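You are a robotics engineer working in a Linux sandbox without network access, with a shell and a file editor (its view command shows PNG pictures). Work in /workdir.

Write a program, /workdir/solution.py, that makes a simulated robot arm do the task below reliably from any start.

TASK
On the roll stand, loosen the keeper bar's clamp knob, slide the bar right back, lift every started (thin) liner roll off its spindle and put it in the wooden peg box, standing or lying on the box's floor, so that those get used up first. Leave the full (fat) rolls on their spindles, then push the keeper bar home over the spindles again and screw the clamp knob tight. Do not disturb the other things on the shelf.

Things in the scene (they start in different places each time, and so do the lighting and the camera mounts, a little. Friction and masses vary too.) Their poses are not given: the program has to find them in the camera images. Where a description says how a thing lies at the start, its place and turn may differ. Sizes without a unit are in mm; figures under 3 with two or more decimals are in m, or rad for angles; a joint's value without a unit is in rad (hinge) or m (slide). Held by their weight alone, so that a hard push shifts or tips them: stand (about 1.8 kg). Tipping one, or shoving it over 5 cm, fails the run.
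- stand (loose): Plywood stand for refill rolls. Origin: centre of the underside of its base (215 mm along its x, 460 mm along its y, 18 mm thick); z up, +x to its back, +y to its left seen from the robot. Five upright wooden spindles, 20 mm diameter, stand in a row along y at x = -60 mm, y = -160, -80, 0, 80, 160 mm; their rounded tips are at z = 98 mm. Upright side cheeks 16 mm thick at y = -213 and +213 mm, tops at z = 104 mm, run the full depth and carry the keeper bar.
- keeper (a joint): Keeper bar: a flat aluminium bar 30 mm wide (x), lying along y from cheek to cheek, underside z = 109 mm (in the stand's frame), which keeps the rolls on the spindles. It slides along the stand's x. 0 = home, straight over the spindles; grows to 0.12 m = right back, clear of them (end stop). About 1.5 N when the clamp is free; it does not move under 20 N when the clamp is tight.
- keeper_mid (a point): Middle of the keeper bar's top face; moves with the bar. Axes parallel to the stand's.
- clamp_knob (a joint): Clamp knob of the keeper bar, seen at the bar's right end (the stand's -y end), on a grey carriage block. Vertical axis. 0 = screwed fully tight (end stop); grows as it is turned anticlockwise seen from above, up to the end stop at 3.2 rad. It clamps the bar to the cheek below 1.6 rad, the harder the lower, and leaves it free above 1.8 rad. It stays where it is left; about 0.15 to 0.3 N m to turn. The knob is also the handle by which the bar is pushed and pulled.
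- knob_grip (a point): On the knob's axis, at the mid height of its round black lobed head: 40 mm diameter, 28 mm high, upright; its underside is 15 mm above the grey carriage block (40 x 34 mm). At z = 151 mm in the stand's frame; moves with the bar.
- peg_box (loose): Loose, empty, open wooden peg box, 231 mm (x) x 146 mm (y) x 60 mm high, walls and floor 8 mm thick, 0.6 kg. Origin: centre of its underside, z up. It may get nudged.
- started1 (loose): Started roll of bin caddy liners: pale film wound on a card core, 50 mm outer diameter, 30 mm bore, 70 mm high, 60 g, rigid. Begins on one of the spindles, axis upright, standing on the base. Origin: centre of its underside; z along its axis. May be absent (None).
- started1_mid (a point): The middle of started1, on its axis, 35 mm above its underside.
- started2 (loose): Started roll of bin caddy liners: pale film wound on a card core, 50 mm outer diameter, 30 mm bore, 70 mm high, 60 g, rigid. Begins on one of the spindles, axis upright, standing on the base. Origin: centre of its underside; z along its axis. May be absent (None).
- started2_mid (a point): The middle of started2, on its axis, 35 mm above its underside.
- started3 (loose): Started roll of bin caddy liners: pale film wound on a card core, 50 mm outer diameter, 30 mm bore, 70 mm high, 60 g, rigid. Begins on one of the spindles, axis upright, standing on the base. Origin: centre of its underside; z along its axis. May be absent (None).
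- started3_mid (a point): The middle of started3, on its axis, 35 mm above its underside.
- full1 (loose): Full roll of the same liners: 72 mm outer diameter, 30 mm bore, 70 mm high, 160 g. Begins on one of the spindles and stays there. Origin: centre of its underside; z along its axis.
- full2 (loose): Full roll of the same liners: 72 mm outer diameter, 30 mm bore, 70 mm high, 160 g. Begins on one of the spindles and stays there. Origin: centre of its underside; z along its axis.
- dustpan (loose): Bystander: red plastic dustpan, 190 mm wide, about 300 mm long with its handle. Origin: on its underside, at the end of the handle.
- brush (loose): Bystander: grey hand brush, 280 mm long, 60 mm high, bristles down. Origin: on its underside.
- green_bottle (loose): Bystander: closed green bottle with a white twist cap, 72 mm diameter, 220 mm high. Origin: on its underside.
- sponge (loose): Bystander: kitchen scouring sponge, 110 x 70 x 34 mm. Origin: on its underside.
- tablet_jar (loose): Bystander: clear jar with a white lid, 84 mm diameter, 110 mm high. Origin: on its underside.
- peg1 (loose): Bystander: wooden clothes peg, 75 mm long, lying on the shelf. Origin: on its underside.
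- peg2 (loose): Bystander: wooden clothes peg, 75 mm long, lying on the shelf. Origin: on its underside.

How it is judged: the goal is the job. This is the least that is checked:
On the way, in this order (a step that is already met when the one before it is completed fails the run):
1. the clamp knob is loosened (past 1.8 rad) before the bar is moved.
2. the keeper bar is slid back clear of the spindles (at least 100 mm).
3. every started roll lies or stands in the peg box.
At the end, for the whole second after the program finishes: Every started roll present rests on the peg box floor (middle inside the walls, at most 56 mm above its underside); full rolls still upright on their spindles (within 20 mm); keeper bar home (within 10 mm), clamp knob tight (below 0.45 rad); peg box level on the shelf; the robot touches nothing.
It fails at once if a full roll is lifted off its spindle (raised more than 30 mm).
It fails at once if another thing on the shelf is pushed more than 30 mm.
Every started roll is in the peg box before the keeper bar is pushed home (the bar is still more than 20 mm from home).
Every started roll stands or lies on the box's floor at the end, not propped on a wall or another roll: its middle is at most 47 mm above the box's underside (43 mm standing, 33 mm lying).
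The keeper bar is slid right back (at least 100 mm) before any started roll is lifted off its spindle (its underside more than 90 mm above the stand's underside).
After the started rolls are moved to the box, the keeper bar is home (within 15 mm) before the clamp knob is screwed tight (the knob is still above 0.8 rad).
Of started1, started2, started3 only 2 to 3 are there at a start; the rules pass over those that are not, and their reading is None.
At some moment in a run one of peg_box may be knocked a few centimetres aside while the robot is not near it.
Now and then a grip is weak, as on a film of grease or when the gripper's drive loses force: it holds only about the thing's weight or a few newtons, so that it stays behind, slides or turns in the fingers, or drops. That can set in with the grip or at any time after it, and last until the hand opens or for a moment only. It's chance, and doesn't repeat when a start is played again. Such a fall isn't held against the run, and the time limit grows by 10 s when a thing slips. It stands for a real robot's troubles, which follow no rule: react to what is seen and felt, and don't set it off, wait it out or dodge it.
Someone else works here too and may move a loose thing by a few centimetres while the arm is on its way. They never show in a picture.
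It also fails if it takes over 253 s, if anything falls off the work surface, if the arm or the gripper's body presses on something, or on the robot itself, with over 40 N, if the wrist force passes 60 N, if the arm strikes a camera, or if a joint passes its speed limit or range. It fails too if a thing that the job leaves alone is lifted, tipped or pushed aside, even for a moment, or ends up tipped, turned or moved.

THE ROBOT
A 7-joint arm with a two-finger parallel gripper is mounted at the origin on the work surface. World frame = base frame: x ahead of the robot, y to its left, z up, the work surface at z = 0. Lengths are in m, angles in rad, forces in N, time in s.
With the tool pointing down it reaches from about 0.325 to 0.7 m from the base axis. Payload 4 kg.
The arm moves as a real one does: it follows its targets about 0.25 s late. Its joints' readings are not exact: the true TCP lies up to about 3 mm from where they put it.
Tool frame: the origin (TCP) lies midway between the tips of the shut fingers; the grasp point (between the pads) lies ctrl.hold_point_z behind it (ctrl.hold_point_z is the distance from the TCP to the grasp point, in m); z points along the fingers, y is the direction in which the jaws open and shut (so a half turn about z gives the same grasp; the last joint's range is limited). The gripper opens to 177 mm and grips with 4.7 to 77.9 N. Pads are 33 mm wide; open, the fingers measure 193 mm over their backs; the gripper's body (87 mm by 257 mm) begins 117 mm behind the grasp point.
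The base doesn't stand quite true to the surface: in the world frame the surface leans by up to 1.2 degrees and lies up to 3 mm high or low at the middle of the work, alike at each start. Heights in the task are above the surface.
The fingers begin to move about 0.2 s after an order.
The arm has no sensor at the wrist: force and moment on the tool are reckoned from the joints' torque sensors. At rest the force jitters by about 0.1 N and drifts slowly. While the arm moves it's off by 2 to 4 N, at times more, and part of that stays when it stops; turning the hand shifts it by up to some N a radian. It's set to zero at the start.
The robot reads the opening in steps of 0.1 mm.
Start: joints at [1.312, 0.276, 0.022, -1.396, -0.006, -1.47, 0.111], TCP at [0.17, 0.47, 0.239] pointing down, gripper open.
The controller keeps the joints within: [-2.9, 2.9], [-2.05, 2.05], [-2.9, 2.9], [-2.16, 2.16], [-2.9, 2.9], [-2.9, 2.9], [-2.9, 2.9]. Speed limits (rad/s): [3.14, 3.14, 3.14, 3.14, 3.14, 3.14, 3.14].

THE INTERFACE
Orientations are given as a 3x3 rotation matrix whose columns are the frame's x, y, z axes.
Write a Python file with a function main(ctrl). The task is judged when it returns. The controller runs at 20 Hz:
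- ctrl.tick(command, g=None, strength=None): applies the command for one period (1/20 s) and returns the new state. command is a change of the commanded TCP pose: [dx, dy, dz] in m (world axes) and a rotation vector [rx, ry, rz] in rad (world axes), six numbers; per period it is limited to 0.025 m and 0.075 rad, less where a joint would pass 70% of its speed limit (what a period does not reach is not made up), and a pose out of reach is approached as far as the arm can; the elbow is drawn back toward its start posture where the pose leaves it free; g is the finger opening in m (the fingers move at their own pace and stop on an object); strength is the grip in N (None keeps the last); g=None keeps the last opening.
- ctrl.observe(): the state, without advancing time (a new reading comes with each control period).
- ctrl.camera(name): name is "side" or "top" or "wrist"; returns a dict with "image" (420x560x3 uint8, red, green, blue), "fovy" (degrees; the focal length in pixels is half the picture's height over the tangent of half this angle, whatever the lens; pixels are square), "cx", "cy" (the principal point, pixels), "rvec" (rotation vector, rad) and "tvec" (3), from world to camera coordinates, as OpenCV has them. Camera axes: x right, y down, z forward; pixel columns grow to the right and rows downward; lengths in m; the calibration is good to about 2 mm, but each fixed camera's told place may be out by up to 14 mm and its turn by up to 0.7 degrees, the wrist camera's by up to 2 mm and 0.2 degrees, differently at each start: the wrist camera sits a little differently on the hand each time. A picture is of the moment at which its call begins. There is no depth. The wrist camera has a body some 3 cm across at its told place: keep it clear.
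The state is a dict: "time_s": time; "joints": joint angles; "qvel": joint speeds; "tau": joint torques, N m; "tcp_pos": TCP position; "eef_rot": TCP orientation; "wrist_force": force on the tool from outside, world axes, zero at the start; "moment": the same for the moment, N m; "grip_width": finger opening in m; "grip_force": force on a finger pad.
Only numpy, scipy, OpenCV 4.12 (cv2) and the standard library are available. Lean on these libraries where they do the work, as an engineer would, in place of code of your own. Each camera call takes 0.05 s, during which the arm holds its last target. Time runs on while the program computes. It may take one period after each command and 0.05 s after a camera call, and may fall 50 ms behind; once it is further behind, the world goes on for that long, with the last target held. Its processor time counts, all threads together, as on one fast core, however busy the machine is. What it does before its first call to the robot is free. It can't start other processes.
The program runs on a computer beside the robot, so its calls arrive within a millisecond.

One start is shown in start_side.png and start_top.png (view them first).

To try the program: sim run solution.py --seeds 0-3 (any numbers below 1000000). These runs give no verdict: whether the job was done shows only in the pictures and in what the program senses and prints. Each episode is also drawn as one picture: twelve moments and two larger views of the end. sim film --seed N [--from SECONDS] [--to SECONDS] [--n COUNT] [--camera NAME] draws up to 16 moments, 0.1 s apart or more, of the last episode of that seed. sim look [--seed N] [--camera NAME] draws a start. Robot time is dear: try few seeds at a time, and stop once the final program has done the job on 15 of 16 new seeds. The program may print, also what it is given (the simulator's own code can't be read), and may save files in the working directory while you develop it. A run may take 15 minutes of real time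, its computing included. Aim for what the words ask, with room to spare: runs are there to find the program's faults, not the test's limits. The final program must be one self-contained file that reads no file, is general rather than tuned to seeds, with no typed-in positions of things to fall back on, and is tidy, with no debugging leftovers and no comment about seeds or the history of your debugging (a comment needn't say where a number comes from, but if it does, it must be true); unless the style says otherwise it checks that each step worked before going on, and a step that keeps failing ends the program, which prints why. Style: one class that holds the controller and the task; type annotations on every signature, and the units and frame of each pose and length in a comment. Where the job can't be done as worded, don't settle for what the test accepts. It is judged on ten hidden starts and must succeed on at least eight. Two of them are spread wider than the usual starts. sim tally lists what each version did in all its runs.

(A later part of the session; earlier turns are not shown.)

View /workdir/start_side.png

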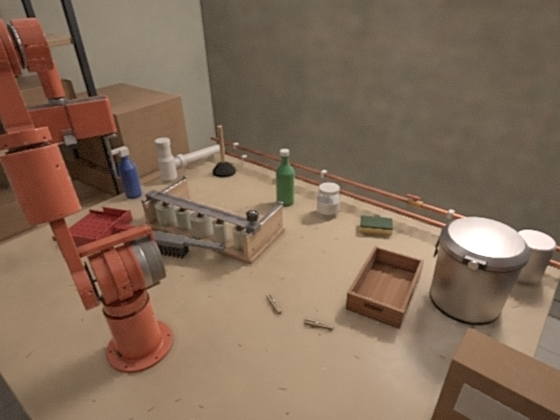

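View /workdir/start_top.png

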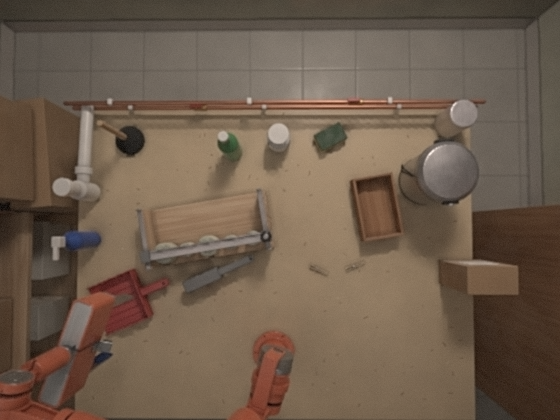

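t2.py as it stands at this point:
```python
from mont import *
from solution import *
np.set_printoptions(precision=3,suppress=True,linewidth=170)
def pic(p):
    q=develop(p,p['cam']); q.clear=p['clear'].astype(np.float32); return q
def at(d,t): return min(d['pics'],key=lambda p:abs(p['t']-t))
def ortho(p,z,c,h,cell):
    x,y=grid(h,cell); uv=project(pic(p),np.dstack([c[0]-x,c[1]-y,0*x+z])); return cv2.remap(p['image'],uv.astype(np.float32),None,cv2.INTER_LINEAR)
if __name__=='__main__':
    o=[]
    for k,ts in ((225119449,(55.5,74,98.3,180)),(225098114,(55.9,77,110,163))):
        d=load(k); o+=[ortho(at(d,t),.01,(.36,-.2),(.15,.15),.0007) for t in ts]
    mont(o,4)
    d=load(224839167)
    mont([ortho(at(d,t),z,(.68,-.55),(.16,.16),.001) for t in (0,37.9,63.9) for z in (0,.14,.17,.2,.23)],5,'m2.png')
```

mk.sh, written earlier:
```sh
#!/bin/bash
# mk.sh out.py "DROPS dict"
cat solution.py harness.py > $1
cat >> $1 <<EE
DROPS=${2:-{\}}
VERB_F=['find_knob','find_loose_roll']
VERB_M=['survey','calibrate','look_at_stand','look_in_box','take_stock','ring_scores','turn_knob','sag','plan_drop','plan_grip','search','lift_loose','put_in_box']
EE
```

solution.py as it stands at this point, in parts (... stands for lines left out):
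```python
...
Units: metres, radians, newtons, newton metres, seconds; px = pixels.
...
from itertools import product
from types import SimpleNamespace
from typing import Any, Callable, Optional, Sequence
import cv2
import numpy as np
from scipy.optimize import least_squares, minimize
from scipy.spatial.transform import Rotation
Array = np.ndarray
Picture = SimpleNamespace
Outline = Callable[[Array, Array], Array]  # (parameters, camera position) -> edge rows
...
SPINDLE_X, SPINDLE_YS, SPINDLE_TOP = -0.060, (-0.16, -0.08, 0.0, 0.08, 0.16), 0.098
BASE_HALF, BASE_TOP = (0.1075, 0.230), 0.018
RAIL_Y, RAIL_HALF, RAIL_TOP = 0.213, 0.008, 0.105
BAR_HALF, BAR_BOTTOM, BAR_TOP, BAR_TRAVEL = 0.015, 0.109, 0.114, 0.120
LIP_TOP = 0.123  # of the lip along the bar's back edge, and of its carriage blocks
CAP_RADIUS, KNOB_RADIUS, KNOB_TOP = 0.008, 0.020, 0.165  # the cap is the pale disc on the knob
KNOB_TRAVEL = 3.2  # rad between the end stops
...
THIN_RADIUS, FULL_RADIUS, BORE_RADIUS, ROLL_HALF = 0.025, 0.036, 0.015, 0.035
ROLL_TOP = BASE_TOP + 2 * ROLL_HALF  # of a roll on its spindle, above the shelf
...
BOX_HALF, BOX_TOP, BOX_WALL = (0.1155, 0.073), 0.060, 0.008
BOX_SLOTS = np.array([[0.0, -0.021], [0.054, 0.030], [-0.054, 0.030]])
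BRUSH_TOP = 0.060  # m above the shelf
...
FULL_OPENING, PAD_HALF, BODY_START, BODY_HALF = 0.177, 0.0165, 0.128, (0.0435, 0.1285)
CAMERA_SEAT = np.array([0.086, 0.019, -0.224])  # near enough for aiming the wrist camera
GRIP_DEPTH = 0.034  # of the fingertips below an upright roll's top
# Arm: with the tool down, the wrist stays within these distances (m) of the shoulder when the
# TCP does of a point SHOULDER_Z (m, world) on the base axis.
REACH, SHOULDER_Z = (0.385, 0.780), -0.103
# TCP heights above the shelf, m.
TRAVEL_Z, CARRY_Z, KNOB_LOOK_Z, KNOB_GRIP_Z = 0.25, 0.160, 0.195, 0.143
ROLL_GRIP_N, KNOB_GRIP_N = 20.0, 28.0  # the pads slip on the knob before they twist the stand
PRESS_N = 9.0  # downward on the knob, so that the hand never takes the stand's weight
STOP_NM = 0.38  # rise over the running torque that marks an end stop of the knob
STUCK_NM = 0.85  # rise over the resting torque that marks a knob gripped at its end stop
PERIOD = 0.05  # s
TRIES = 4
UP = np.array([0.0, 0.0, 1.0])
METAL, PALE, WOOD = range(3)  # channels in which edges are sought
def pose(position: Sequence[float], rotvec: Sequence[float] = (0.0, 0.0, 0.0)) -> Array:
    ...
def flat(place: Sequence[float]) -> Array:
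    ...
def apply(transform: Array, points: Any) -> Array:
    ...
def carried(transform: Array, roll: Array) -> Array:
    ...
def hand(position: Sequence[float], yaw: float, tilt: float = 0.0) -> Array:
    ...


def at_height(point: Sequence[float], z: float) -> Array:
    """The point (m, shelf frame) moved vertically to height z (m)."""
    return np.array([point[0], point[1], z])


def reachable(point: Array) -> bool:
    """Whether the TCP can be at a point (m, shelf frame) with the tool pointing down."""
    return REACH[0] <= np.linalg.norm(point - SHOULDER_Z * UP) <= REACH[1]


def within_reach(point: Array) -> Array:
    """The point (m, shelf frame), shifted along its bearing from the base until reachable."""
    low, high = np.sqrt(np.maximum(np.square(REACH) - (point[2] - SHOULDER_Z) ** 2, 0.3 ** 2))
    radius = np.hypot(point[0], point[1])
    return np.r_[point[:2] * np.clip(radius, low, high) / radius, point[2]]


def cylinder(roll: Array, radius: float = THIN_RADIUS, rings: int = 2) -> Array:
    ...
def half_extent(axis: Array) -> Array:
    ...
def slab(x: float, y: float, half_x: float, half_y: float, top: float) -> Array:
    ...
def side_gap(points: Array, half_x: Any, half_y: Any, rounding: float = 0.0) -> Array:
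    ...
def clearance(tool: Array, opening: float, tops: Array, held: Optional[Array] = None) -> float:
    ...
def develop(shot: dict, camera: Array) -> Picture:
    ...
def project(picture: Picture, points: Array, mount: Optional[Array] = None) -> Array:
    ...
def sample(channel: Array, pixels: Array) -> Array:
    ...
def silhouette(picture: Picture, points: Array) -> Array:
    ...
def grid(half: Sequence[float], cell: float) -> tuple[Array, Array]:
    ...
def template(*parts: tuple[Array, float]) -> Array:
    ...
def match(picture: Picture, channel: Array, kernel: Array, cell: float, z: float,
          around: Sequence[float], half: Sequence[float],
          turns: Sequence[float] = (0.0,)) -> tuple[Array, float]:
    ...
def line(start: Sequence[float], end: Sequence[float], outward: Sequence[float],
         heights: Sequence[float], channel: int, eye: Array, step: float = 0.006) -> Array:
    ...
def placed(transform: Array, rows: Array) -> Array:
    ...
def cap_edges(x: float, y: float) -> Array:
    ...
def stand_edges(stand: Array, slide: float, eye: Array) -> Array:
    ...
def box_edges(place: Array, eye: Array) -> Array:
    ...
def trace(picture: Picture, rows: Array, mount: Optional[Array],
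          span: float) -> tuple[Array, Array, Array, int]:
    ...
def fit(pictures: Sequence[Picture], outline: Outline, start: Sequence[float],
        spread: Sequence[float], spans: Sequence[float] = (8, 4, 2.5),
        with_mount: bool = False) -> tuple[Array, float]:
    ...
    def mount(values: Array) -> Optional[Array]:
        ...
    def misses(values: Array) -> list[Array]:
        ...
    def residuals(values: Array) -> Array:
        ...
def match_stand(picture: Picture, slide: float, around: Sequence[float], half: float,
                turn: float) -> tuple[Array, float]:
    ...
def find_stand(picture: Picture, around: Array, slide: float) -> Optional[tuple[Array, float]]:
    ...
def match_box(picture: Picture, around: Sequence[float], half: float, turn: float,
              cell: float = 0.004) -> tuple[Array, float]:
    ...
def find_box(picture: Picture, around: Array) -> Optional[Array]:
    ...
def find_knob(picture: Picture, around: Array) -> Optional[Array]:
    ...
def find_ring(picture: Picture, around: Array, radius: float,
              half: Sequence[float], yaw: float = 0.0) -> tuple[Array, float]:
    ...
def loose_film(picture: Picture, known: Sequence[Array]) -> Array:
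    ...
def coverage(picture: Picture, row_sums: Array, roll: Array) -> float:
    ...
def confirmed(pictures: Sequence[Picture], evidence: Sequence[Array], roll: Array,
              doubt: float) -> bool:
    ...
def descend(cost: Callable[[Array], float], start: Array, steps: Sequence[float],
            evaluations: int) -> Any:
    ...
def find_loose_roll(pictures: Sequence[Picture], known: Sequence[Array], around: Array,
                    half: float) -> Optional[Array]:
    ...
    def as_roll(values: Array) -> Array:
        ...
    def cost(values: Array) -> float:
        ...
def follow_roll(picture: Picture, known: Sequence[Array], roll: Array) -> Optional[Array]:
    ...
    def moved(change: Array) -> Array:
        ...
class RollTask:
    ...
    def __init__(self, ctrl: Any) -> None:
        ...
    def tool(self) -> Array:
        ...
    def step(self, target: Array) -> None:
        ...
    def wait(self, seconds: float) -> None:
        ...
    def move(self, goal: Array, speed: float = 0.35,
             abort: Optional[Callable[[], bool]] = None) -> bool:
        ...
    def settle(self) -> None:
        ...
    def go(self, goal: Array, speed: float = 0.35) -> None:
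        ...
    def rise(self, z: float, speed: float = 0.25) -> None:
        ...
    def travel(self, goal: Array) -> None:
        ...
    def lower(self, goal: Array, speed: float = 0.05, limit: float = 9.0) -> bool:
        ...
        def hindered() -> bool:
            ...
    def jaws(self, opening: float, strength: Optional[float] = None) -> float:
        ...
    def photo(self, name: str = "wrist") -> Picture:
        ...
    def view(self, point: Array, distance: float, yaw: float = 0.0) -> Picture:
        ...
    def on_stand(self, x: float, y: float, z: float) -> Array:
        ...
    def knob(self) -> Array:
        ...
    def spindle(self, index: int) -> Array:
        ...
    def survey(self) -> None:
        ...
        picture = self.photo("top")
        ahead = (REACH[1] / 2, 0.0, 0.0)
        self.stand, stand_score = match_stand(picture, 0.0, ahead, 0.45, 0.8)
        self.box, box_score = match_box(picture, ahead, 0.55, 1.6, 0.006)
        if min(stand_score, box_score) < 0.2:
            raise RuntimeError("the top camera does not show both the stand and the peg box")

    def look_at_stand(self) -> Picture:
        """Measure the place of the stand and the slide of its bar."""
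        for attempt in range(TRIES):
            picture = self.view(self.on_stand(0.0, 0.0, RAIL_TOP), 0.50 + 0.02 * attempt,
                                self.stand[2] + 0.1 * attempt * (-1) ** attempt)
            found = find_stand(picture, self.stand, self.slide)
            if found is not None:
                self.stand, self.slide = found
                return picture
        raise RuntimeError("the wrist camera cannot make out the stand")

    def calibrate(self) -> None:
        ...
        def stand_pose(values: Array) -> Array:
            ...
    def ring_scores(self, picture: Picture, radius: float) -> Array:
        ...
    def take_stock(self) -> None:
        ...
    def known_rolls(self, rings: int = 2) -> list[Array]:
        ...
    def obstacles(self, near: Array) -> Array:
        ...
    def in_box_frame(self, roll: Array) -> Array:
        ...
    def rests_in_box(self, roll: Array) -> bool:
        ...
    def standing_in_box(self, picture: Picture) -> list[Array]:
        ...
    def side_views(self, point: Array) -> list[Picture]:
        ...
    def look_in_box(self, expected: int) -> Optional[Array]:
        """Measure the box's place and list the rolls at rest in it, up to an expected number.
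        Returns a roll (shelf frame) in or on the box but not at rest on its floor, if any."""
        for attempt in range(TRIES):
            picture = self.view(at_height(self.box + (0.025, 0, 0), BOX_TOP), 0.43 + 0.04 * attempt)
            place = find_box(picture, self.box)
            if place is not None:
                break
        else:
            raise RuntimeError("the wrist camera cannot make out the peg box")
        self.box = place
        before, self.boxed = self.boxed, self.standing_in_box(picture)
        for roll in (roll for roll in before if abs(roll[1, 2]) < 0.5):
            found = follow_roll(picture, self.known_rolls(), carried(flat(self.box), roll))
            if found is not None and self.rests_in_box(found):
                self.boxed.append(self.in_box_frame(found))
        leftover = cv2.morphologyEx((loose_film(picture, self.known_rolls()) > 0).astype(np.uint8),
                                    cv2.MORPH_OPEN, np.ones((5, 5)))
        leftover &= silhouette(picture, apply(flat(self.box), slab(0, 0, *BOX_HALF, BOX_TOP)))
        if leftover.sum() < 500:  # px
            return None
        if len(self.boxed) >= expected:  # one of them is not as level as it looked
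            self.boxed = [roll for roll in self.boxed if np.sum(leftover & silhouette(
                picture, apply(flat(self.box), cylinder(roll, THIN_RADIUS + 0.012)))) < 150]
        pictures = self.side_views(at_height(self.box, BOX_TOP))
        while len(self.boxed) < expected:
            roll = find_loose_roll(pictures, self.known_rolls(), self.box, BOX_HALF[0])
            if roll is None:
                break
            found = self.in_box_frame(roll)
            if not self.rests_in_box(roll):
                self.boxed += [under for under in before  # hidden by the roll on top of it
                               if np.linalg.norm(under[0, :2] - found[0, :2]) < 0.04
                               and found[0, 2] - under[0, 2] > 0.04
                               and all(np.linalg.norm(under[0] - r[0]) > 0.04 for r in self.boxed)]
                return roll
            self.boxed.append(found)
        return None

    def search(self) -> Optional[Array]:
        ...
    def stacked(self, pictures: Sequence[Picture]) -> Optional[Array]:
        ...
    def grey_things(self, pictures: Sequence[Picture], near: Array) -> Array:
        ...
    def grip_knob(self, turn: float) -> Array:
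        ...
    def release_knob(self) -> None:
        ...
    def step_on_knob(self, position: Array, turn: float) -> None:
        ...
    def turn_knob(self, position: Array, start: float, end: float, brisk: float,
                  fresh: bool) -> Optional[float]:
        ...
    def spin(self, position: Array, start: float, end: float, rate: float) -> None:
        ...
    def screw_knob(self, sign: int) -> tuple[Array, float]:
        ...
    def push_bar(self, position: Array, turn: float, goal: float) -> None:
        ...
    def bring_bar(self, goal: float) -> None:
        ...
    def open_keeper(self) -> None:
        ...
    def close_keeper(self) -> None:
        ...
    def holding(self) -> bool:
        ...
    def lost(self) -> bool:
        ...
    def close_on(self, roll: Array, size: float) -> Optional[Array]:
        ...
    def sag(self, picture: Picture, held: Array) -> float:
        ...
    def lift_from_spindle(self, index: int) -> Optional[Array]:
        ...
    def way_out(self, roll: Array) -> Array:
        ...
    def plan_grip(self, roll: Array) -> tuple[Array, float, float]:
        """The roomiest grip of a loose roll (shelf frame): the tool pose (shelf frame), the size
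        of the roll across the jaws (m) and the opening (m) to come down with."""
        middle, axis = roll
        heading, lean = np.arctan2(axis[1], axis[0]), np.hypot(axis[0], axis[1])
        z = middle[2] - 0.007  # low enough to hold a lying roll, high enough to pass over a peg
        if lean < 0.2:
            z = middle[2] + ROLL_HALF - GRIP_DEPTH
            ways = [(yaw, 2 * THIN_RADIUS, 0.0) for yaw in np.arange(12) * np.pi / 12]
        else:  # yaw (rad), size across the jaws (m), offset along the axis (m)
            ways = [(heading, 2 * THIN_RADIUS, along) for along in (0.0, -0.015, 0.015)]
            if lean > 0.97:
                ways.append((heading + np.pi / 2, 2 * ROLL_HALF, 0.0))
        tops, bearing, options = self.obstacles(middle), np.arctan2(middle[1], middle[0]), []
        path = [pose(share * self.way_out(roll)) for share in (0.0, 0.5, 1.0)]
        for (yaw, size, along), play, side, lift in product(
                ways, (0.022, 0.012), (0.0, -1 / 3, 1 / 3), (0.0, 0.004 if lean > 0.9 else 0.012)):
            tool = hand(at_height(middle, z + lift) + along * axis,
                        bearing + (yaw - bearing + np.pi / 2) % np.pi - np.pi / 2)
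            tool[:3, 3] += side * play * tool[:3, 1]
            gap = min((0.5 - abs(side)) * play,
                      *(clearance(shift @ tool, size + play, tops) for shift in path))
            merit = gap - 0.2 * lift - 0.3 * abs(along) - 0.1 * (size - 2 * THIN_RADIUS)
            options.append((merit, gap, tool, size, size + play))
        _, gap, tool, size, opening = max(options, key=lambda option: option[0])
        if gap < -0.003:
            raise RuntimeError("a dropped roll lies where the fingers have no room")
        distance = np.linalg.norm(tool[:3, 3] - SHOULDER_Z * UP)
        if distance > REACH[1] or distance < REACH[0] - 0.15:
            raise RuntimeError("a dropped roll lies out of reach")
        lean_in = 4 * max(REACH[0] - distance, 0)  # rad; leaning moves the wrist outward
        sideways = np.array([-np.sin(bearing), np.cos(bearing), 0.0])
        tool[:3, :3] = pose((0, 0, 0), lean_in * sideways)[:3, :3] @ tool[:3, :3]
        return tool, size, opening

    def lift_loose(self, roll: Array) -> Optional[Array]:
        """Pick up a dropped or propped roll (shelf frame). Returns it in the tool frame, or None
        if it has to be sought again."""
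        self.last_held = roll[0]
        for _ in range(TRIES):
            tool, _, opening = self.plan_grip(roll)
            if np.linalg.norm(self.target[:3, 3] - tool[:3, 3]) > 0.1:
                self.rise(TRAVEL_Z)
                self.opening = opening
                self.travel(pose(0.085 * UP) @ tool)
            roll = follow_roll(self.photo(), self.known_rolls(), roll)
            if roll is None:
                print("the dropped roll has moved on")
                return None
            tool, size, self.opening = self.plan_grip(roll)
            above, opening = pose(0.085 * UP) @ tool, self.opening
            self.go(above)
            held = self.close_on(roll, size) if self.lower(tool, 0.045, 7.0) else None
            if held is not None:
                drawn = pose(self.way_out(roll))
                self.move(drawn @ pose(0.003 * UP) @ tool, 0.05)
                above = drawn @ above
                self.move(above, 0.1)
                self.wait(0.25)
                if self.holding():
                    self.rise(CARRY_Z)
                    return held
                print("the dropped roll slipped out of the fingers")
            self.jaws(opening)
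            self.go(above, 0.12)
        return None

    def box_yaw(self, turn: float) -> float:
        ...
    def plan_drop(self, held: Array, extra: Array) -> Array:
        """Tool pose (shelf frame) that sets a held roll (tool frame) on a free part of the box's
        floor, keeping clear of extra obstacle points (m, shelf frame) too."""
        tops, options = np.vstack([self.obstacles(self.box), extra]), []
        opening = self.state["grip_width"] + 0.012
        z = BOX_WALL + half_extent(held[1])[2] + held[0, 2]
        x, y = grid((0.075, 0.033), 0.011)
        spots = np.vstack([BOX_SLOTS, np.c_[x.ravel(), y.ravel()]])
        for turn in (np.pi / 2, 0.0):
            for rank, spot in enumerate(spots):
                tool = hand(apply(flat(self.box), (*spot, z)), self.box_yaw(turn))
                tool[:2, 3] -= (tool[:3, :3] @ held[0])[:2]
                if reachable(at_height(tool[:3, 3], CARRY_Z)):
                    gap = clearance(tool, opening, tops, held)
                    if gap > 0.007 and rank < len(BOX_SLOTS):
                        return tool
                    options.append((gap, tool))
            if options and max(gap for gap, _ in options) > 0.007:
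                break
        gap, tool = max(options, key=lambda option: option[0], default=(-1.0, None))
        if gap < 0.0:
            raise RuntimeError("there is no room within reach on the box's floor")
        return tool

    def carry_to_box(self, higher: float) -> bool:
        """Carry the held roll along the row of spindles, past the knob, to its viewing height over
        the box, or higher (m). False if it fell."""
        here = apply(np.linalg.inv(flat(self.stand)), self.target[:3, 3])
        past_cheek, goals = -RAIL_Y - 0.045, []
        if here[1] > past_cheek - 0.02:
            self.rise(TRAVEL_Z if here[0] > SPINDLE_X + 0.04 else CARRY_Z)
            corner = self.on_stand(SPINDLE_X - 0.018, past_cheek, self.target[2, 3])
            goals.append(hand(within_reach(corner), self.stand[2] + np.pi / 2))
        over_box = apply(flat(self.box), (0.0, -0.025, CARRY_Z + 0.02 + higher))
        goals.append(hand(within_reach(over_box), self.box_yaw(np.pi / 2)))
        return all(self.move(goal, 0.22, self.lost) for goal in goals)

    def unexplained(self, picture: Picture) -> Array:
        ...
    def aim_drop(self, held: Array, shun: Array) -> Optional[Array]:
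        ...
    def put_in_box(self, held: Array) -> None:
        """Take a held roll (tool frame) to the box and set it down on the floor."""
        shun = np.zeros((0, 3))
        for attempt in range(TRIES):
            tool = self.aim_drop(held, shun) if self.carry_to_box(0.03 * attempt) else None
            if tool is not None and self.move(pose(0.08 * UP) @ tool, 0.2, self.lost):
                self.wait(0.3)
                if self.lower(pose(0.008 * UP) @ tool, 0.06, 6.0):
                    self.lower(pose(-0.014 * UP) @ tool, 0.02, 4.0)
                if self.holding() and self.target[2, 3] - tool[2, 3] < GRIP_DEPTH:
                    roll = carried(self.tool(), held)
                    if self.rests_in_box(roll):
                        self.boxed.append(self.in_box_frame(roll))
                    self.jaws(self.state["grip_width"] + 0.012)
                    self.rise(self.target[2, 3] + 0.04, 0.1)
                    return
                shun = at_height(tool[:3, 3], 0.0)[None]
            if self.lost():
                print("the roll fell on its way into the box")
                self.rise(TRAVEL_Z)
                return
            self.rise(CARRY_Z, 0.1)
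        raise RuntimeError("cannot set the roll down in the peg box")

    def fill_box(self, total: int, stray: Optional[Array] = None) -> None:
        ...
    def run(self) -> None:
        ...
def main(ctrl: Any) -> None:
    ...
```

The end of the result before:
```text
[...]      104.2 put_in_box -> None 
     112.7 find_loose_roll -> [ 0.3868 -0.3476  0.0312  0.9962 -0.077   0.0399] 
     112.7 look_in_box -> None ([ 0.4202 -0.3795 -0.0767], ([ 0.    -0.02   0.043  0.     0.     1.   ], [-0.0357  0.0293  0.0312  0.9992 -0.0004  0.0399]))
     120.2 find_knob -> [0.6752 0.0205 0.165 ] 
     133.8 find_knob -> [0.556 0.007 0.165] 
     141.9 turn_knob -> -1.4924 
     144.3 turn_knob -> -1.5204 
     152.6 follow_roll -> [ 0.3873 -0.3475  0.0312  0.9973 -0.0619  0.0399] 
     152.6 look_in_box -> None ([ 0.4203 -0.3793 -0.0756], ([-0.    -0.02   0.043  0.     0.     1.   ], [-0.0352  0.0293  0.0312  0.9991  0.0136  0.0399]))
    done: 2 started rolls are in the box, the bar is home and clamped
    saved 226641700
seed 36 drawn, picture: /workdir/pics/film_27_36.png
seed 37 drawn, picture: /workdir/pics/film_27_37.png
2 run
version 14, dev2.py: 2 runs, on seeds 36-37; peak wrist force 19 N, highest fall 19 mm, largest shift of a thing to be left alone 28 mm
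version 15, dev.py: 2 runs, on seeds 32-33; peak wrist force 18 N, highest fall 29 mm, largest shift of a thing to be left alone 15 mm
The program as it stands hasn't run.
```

```bash
cd /workdir; python3 - <<'E'
s=open('solution.py').read()
def rep(a,b):
    global s
    assert s.count(a)==1,a
    s=s.replace(a,b)
def sub(a,b,new):
    global s
    i=s.index(a); j=s.index(b,i); s=s[:i]+new+s[j:]
sub("def reachable(","def within_reach(",'''def leaned(tool: Array) -> tuple[Array, float]:
    """A downward tool pose (shelf frame), leaned about the TCP until the arm can reach it and
    the point APPROACH above it, and the size of that lean (rad)."""
    point = tool[:3, 3]
    near, far = (np.linalg.norm(point + (z - SHOULDER_Z) * UP) for z in (0.0, APPROACH))
    lean = (max(REACH[0] - near, 0) - max(far - REACH[1], 0)) / 0.28  # 0.28 m of reach per rad
    sideways = np.cross(UP, point) / np.hypot(point[0], point[1])
    return pose(point, lean * sideways) @ pose(-point) @ tool, abs(lean)


''')
rep("ROLL_GRIP_N, KNOB","APPROACH = 0.08  # m from which the hand feels its way down to a loose roll or the box's floor\nROLL_GRIP_N, KNOB")
sub("        distance = np.linalg.norm(tool[:3, 3] - SHOULDER_Z","        return tool, size, opening",'''        tool, lean = leaned(tool)
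        if lean > 0.55:
            raise RuntimeError("a dropped roll lies out of reach")
''')
rep("heading, lean = np.arctan2","heading, level = np.arctan2")
rep("        if lean < 0.2:","        if level < 0.2:"); rep("if lean > 0.97:","if level > 0.97:"); rep("if lean > 0.9 else","if level > 0.9 else")
s=s.replace("pose(0.085 * UP)","pose(APPROACH * UP)").replace("pose(0.08 * UP)","pose(APPROACH * UP)")
sub("        z = BOX_WALL + half_extent(held[1])[2]","    def carry_to_box(",'''        x, y = grid((0.075, 0.033), 0.011)
        spots = np.vstack([BOX_SLOTS, np.c_[x.ravel(), y.ravel()]])
        for turn in (np.pi / 2, 0.0):
            for rank, spot in enumerate(spots):
                floor = apply(flat(self.box), (*spot, BOX_WALL))
                tool, lean = leaned(hand(floor + ROLL_HALF * UP, self.box_yaw(turn)))
                middle, axis = carried(tool, held)
                tool[:3, 3] += floor + half_extent(axis)[2] * UP - middle
                if lean < 0.25:
                    room = clearance(tool, opening, tops, held) - 0.02 * lean
                    if room > 0.007 and rank < len(BOX_SLOTS):
                        return tool
                    options.append((room, tool))
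            room, tool = max(options, key=lambda option: option[0], default=(-1.0, None))
            if room > 0.003:
                break
        if room < -0.002:
            raise RuntimeError("there is no room within reach on the box's floor")
        return tool

''')
rep('''    def look_at_stand(''','''    def glance_at_box(self) -> None:
        """Catch a knock that has sent the box too far for the wrist camera to follow."""
        place, score = match_box(self.photo("top"), self.box, 0.2, 0.56, 0.006)
        if score > 0.5 and np.linalg.norm(place[:2] - self.box[:2]) > 0.045:
            self.box = place

    def look_at_stand(''')
rep('''            if place is not None:
                break
        else:''','''            if place is not None:
                break
            self.glance_at_box()
        else:''')
rep("            self.rise(TRAVEL_Z if here[0]","            self.glance_at_box()\n            self.rise(TRAVEL_Z if here[0]")
open('solution.py','w').write(s)
E
sed -i "s/VERB_F=\[/VERB_F=['match_box',/" mk.sh
python3 - <<'E'
from t2 import *
d=load(226566148); mont([at(d,t)['image'] for t in (46.2,55.1,70.8,79.7,84.8,96)],3)
for x in (.3,.5,.76): t,l=leaned(hand((x,-.1,.04),1.)); print(l,t[:3,2],t[:3,3])
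E
./mk.sh dev.py "{1:2.2}";  ./mk.sh dev2.py "{}"; sim run dev.py --seeds 36 & sim run dev2.py --seeds 36 > o2.txt; wait; cat o2.txt; sim tally | tail -3
```

View /workdir/m.png

```text
0.13550845677984336 [-0.128  0.043 -0.991] [ 0.3  -0.1   0.04]
0.0 [ 0. -0. -1.] [ 0.5  -0.1   0.04]
0.06546028427812853 [ 0.065 -0.009 -0.998] [ 0.76 -0.1   0.04]
seed 36: ran (176.12 s, 2.27 s of it while the program computed)
  peaks (forces smoothed over 0.04 s; joint_speed as a share of its limit): {'wrist_N': 18.34, 'joint_speed': 0.62}; upsets: ['peg_box knocked at 53.0 s']
  printed:
       0.0 match_box -> ([ 0.5717 -0.2299 -0.16  ], 0.5494) 
       0.0 survey -> None ([0.642 0.148 0.   ], [ 0.5717 -0.2299 -0.16  ])
      11.5 calibrate -> None ([0.6477 0.1484 0.0022], [ 0.0015 -0.0186  0.9998 -0.001 ], [-0.0017  0.0018  0.0009])
      13.4 find_knob -> [ 0.5877 -0.0646  0.165 ] 
      22.8 turn_knob -> 1.6147 
      25.1 turn_knob -> 1.6366 
      34.3 take_stock -> None ((1, 4), (0, 2, 3))
      34.8 take_stock -> None ((1, 4), (0, 2, 3))
      42.6 sag -> 0.0020 
      42.6 match_box -> ([ 0.5717 -0.2299 -0.16  ], 0.5605) 
      45.8 sag -> 0.0020 
      45.8 match_box -> ([ 0.5763 -0.2266 -0.16  ], 0.5739) 
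      45.8 plan_drop -> [ 0.5715 -0.2474  0.047 ] 
      50.8 put_in_box -> None 
      54.7 match_box -> ([ 0.6785 -0.2619 -0.1373], 0.4845) 
      54.7 look_in_box -> None ([ 0.6827 -0.2633 -0.1315], ([-0.025 -0.017  0.043  0.     0.     1.   ]))
      57.6 take_stock -> None ((1, 4), (2, 3))
      65.6 sag -> 0.0020 
      65.6 match_box -> ([ 0.6767 -0.2626 -0.1315], 0.5472) 
    ** test drop at 66.0083 [0.5869 0.1425 0.1594]
    the roll fell on its way into the box
      67.6 put_in_box -> None 
      70.6 match_box -> ([ 0.6827 -0.2633 -0.1315], 0.7914) 
      70.6 look_in_box -> None ([ 0.6812 -0.263  -0.1407], ([-0.022 -0.017  0.043  0.     0.     1.   ]))
      73.6 take_stock -> None ((1, 4), (3))
      81.3 find_loose_roll -> [ 0.2857 -0.0993  0.0285 -0.6805  0.7327 -0.0063] 
      81.3 search -> [ 0.2857 -0.0993  0.0285 -0.6805  0.7327 -0.0063] 
      81.3 plan_grip -> ([ 0.2857 -0.0993  0.0215], 0.0500, 0.0720) 
      85.0 follow_roll -> [ 0.2857 -0.0996  0.0285 -0.7086  0.7056 -0.0063] 
      85.0 plan_grip -> ([ 0.2857 -0.0996  0.0215], 0.0500, 0.0720) 
      90.5 lift_loose -> [-0.0006  0.     -0.0061 -0.9814 -0.0107  0.1915] 
      90.5 match_box -> ([ 0.6753 -0.2622 -0.1407], 0.5553) 
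      95.3 match_box -> ([ 0.6812 -0.263  -0.1407], 0.5686) 
      95.3 plan_drop -> [ 0.7387 -0.2607  0.0366] 
     101.1 put_in_box -> None 
     104.2 match_box -> ([ 0.6814 -0.2636 -0.1401], 0.7679) 
     109.4 find_loose_roll -> [ 0.7457 -0.2538  0.0305 -0.9831  0.1292 -0.13  ] 
     109.4 look_in_box -> None ([ 0.6816 -0.2633 -0.1407], ([-0.022 -0.017  0.043  0.     0.     1.   ], [ 0.0621  0.0183  0.0305 -0.9915 -0.01   -0.13  ]))
     113.1 take_stock -> None ((1, 4), (3))
     122.4 sag -> 0.0040 
     122.4 match_box -> ([ 0.6816 -0.2633 -0.1407], 0.4912) 
     126.9 sag -> 0.0020 
     126.9 match_box -> ([ 0.6816 -0.2633 -0.1407], 0.5494) 
     126.9 plan_drop -> [ 0.6316 -0.2232  0.0462] 
     132.3 put_in_box -> None 
     136.2 match_box -> ([ 0.6813 -0.2637 -0.1421], 0.7215) 
     136.2 follow_roll -> [ 0.7481 -0.2542  0.0305 -0.9893  0.0664 -0.13  ] 
     136.2 look_in_box -> None ([ 0.6815 -0.2631 -0.14  ], ([-0.054  0.033  0.043  0.     0.     1.   ], [-0.023 -0.017  0.043  0.     0.     1.   ], [ 0.0648  0.0181  0.0305 -0.9889 -0.0722 -0.13  ]))
     142.6 find_knob -> [ 0.7083 -0.064   0.165 ] 
     156.5 find_knob -> [ 0.5884 -0.0653  0.165 ] 
     164.7 turn_knob -> -1.4762 
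     167.0 turn_knob -> -1.5022 
     174.7 match_box -> ([ 0.6815 -0.2631 -0.14  ], 0.7256) 
     174.7 follow_roll -> [ 0.7459 -0.2546  0.0305 -0.9885  0.0772 -0.13  ] 
     174.7 look_in_box -> None ([ 0.6815 -0.263  -0.142 ], ([-0.054  0.033  0.043  0.     0.     1.   ], [-0.023 -0.017  0.043  0.     0.     1.   ], [ 0.0626  0.0175  0.0305 -0.9895 -0.0634 -0.13  ]))
    done: 3 started rolls are in the box, the bar is home and clamped
    saved 226934278
seed 36 drawn, picture: /workdir/pics/film_29_36.png
1 run
seed 36: ran (145.89 s, 0.94 s of it while the program computed)
  peaks (forces smoothed over 0.04 s; joint_speed as a share of its limit): {'wrist_N': 18.38, 'joint_speed': 0.6}; upsets: ['peg_box knocked at 53.0 s']
  printed:
       0.0 match_box -> ([ 0.5717 -0.2299 -0.16  ], 0.5494) 
       0.0 survey -> None ([0.642 0.148 0.   ], [ 0.5717 -0.2299 -0.16  ])
      11.5 calibrate -> None ([0.6478 0.1485 0.0023], [ 0.0023 -0.0184  0.9998 -0.0016], [-0.0017  0.0019  0.0009])
      13.2 find_knob -> [ 0.5879 -0.0645  0.165 ] 
      22.6 turn_knob -> 1.6146 
      25.0 turn_knob -> 1.6367 
      34.3 take_stock -> None ((1, 4), (0, 2, 3))
      34.8 take_stock -> None ((1, 4), (0, 2, 3))
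      42.6 sag -> 0.0000 
      42.6 match_box -> ([ 0.5717 -0.2299 -0.16  ], 0.5614) 
      45.8 sag -> 0.0020 
      45.8 match_box -> ([ 0.5763 -0.2266 -0.16  ], 0.5744) 
      45.8 plan_drop -> [ 0.5715 -0.2474  0.047 ] 
      50.7 put_in_box -> None 
      54.6 match_box -> ([ 0.6785 -0.2618 -0.1366], 0.4845) 
      54.6 look_in_box -> None ([ 0.6825 -0.2635 -0.1371], ([-0.025 -0.017  0.043  0.     0.     1.   ]))
      57.5 take_stock -> None ((1, 4), (2, 3))
      65.4 sag -> 0.0020 
      65.4 match_box -> ([ 0.6766 -0.2627 -0.1371], 0.5438) 
      69.6 sag -> 0.0020 
      69.6 match_box -> ([ 0.6825 -0.2635 -0.1371], 0.5606) 
      69.6 plan_drop -> [ 0.7387 -0.2407  0.0491] 
      74.9 put_in_box -> None 
      78.8 match_box -> ([ 0.6814 -0.2636 -0.1409], 0.7409) 
      78.8 look_in_box -> None ([ 0.6815 -0.2631 -0.1413], ([0.056 0.03  0.043 0.    0.    1.   ], [-0.022 -0.017  0.043  0.     0.     1.   ]))
      81.8 take_stock -> None ((1, 4), (3))
      91.2 sag -> 0.0040 
      91.2 match_box -> ([ 0.6755 -0.2623 -0.1413], 0.4891) 
      95.7 sag -> 0.0040 
      95.7 match_box -> ([ 0.6815 -0.2631 -0.1413], 0.5276) 
      95.7 plan_drop -> [ 0.6315 -0.2234  0.0465] 
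     100.9 put_in_box -> None 
     104.8 match_box -> ([ 0.6814 -0.2636 -0.1402], 0.7018) 
     104.8 look_in_box -> None ([ 0.6815 -0.263  -0.1396], ([-0.055  0.034  0.043  0.     0.     1.   ], [0.056 0.03  0.043 0.    0.    1.   ], [-0.023 -0.017  0.043  0.     0.     1.   ]))
     112.5 find_knob -> [ 0.708  -0.0642  0.165 ] 
     126.3 find_knob -> [ 0.5885 -0.0653  0.165 ] 
     134.5 turn_knob -> -1.4919 
     136.8 turn_knob -> -1.5176 
     144.5 match_box -> ([ 0.6815 -0.263  -0.1396], 0.7072) 
     144.5 look_in_box -> None ([ 0.6814 -0.263  -0.1409], ([-0.055  0.034  0.043  0.     0.     1.   ], [0.056 0.03  0.043 0.    0.    1.   ], [-0.023 -0.017  0.043  0.     0.     1.   ]))
    done: 3 started rolls are in the box, the bar is home and clamped
    saved 226892237
seed 36 drawn, picture: /workdir/pics/film_28_36.png
1 run
version 16, dev2.py: 1 runs, on seeds 36; peak wrist force 18 N, highest fall 0 mm, largest shift of a thing to be left alone 28 mm
version 17, dev.py: 1 runs, on seeds 36; peak wrist force 18 N, highest fall 21 mm, largest shift of a thing to be left alone 28 mm
The program as it stands hasn't run.
```

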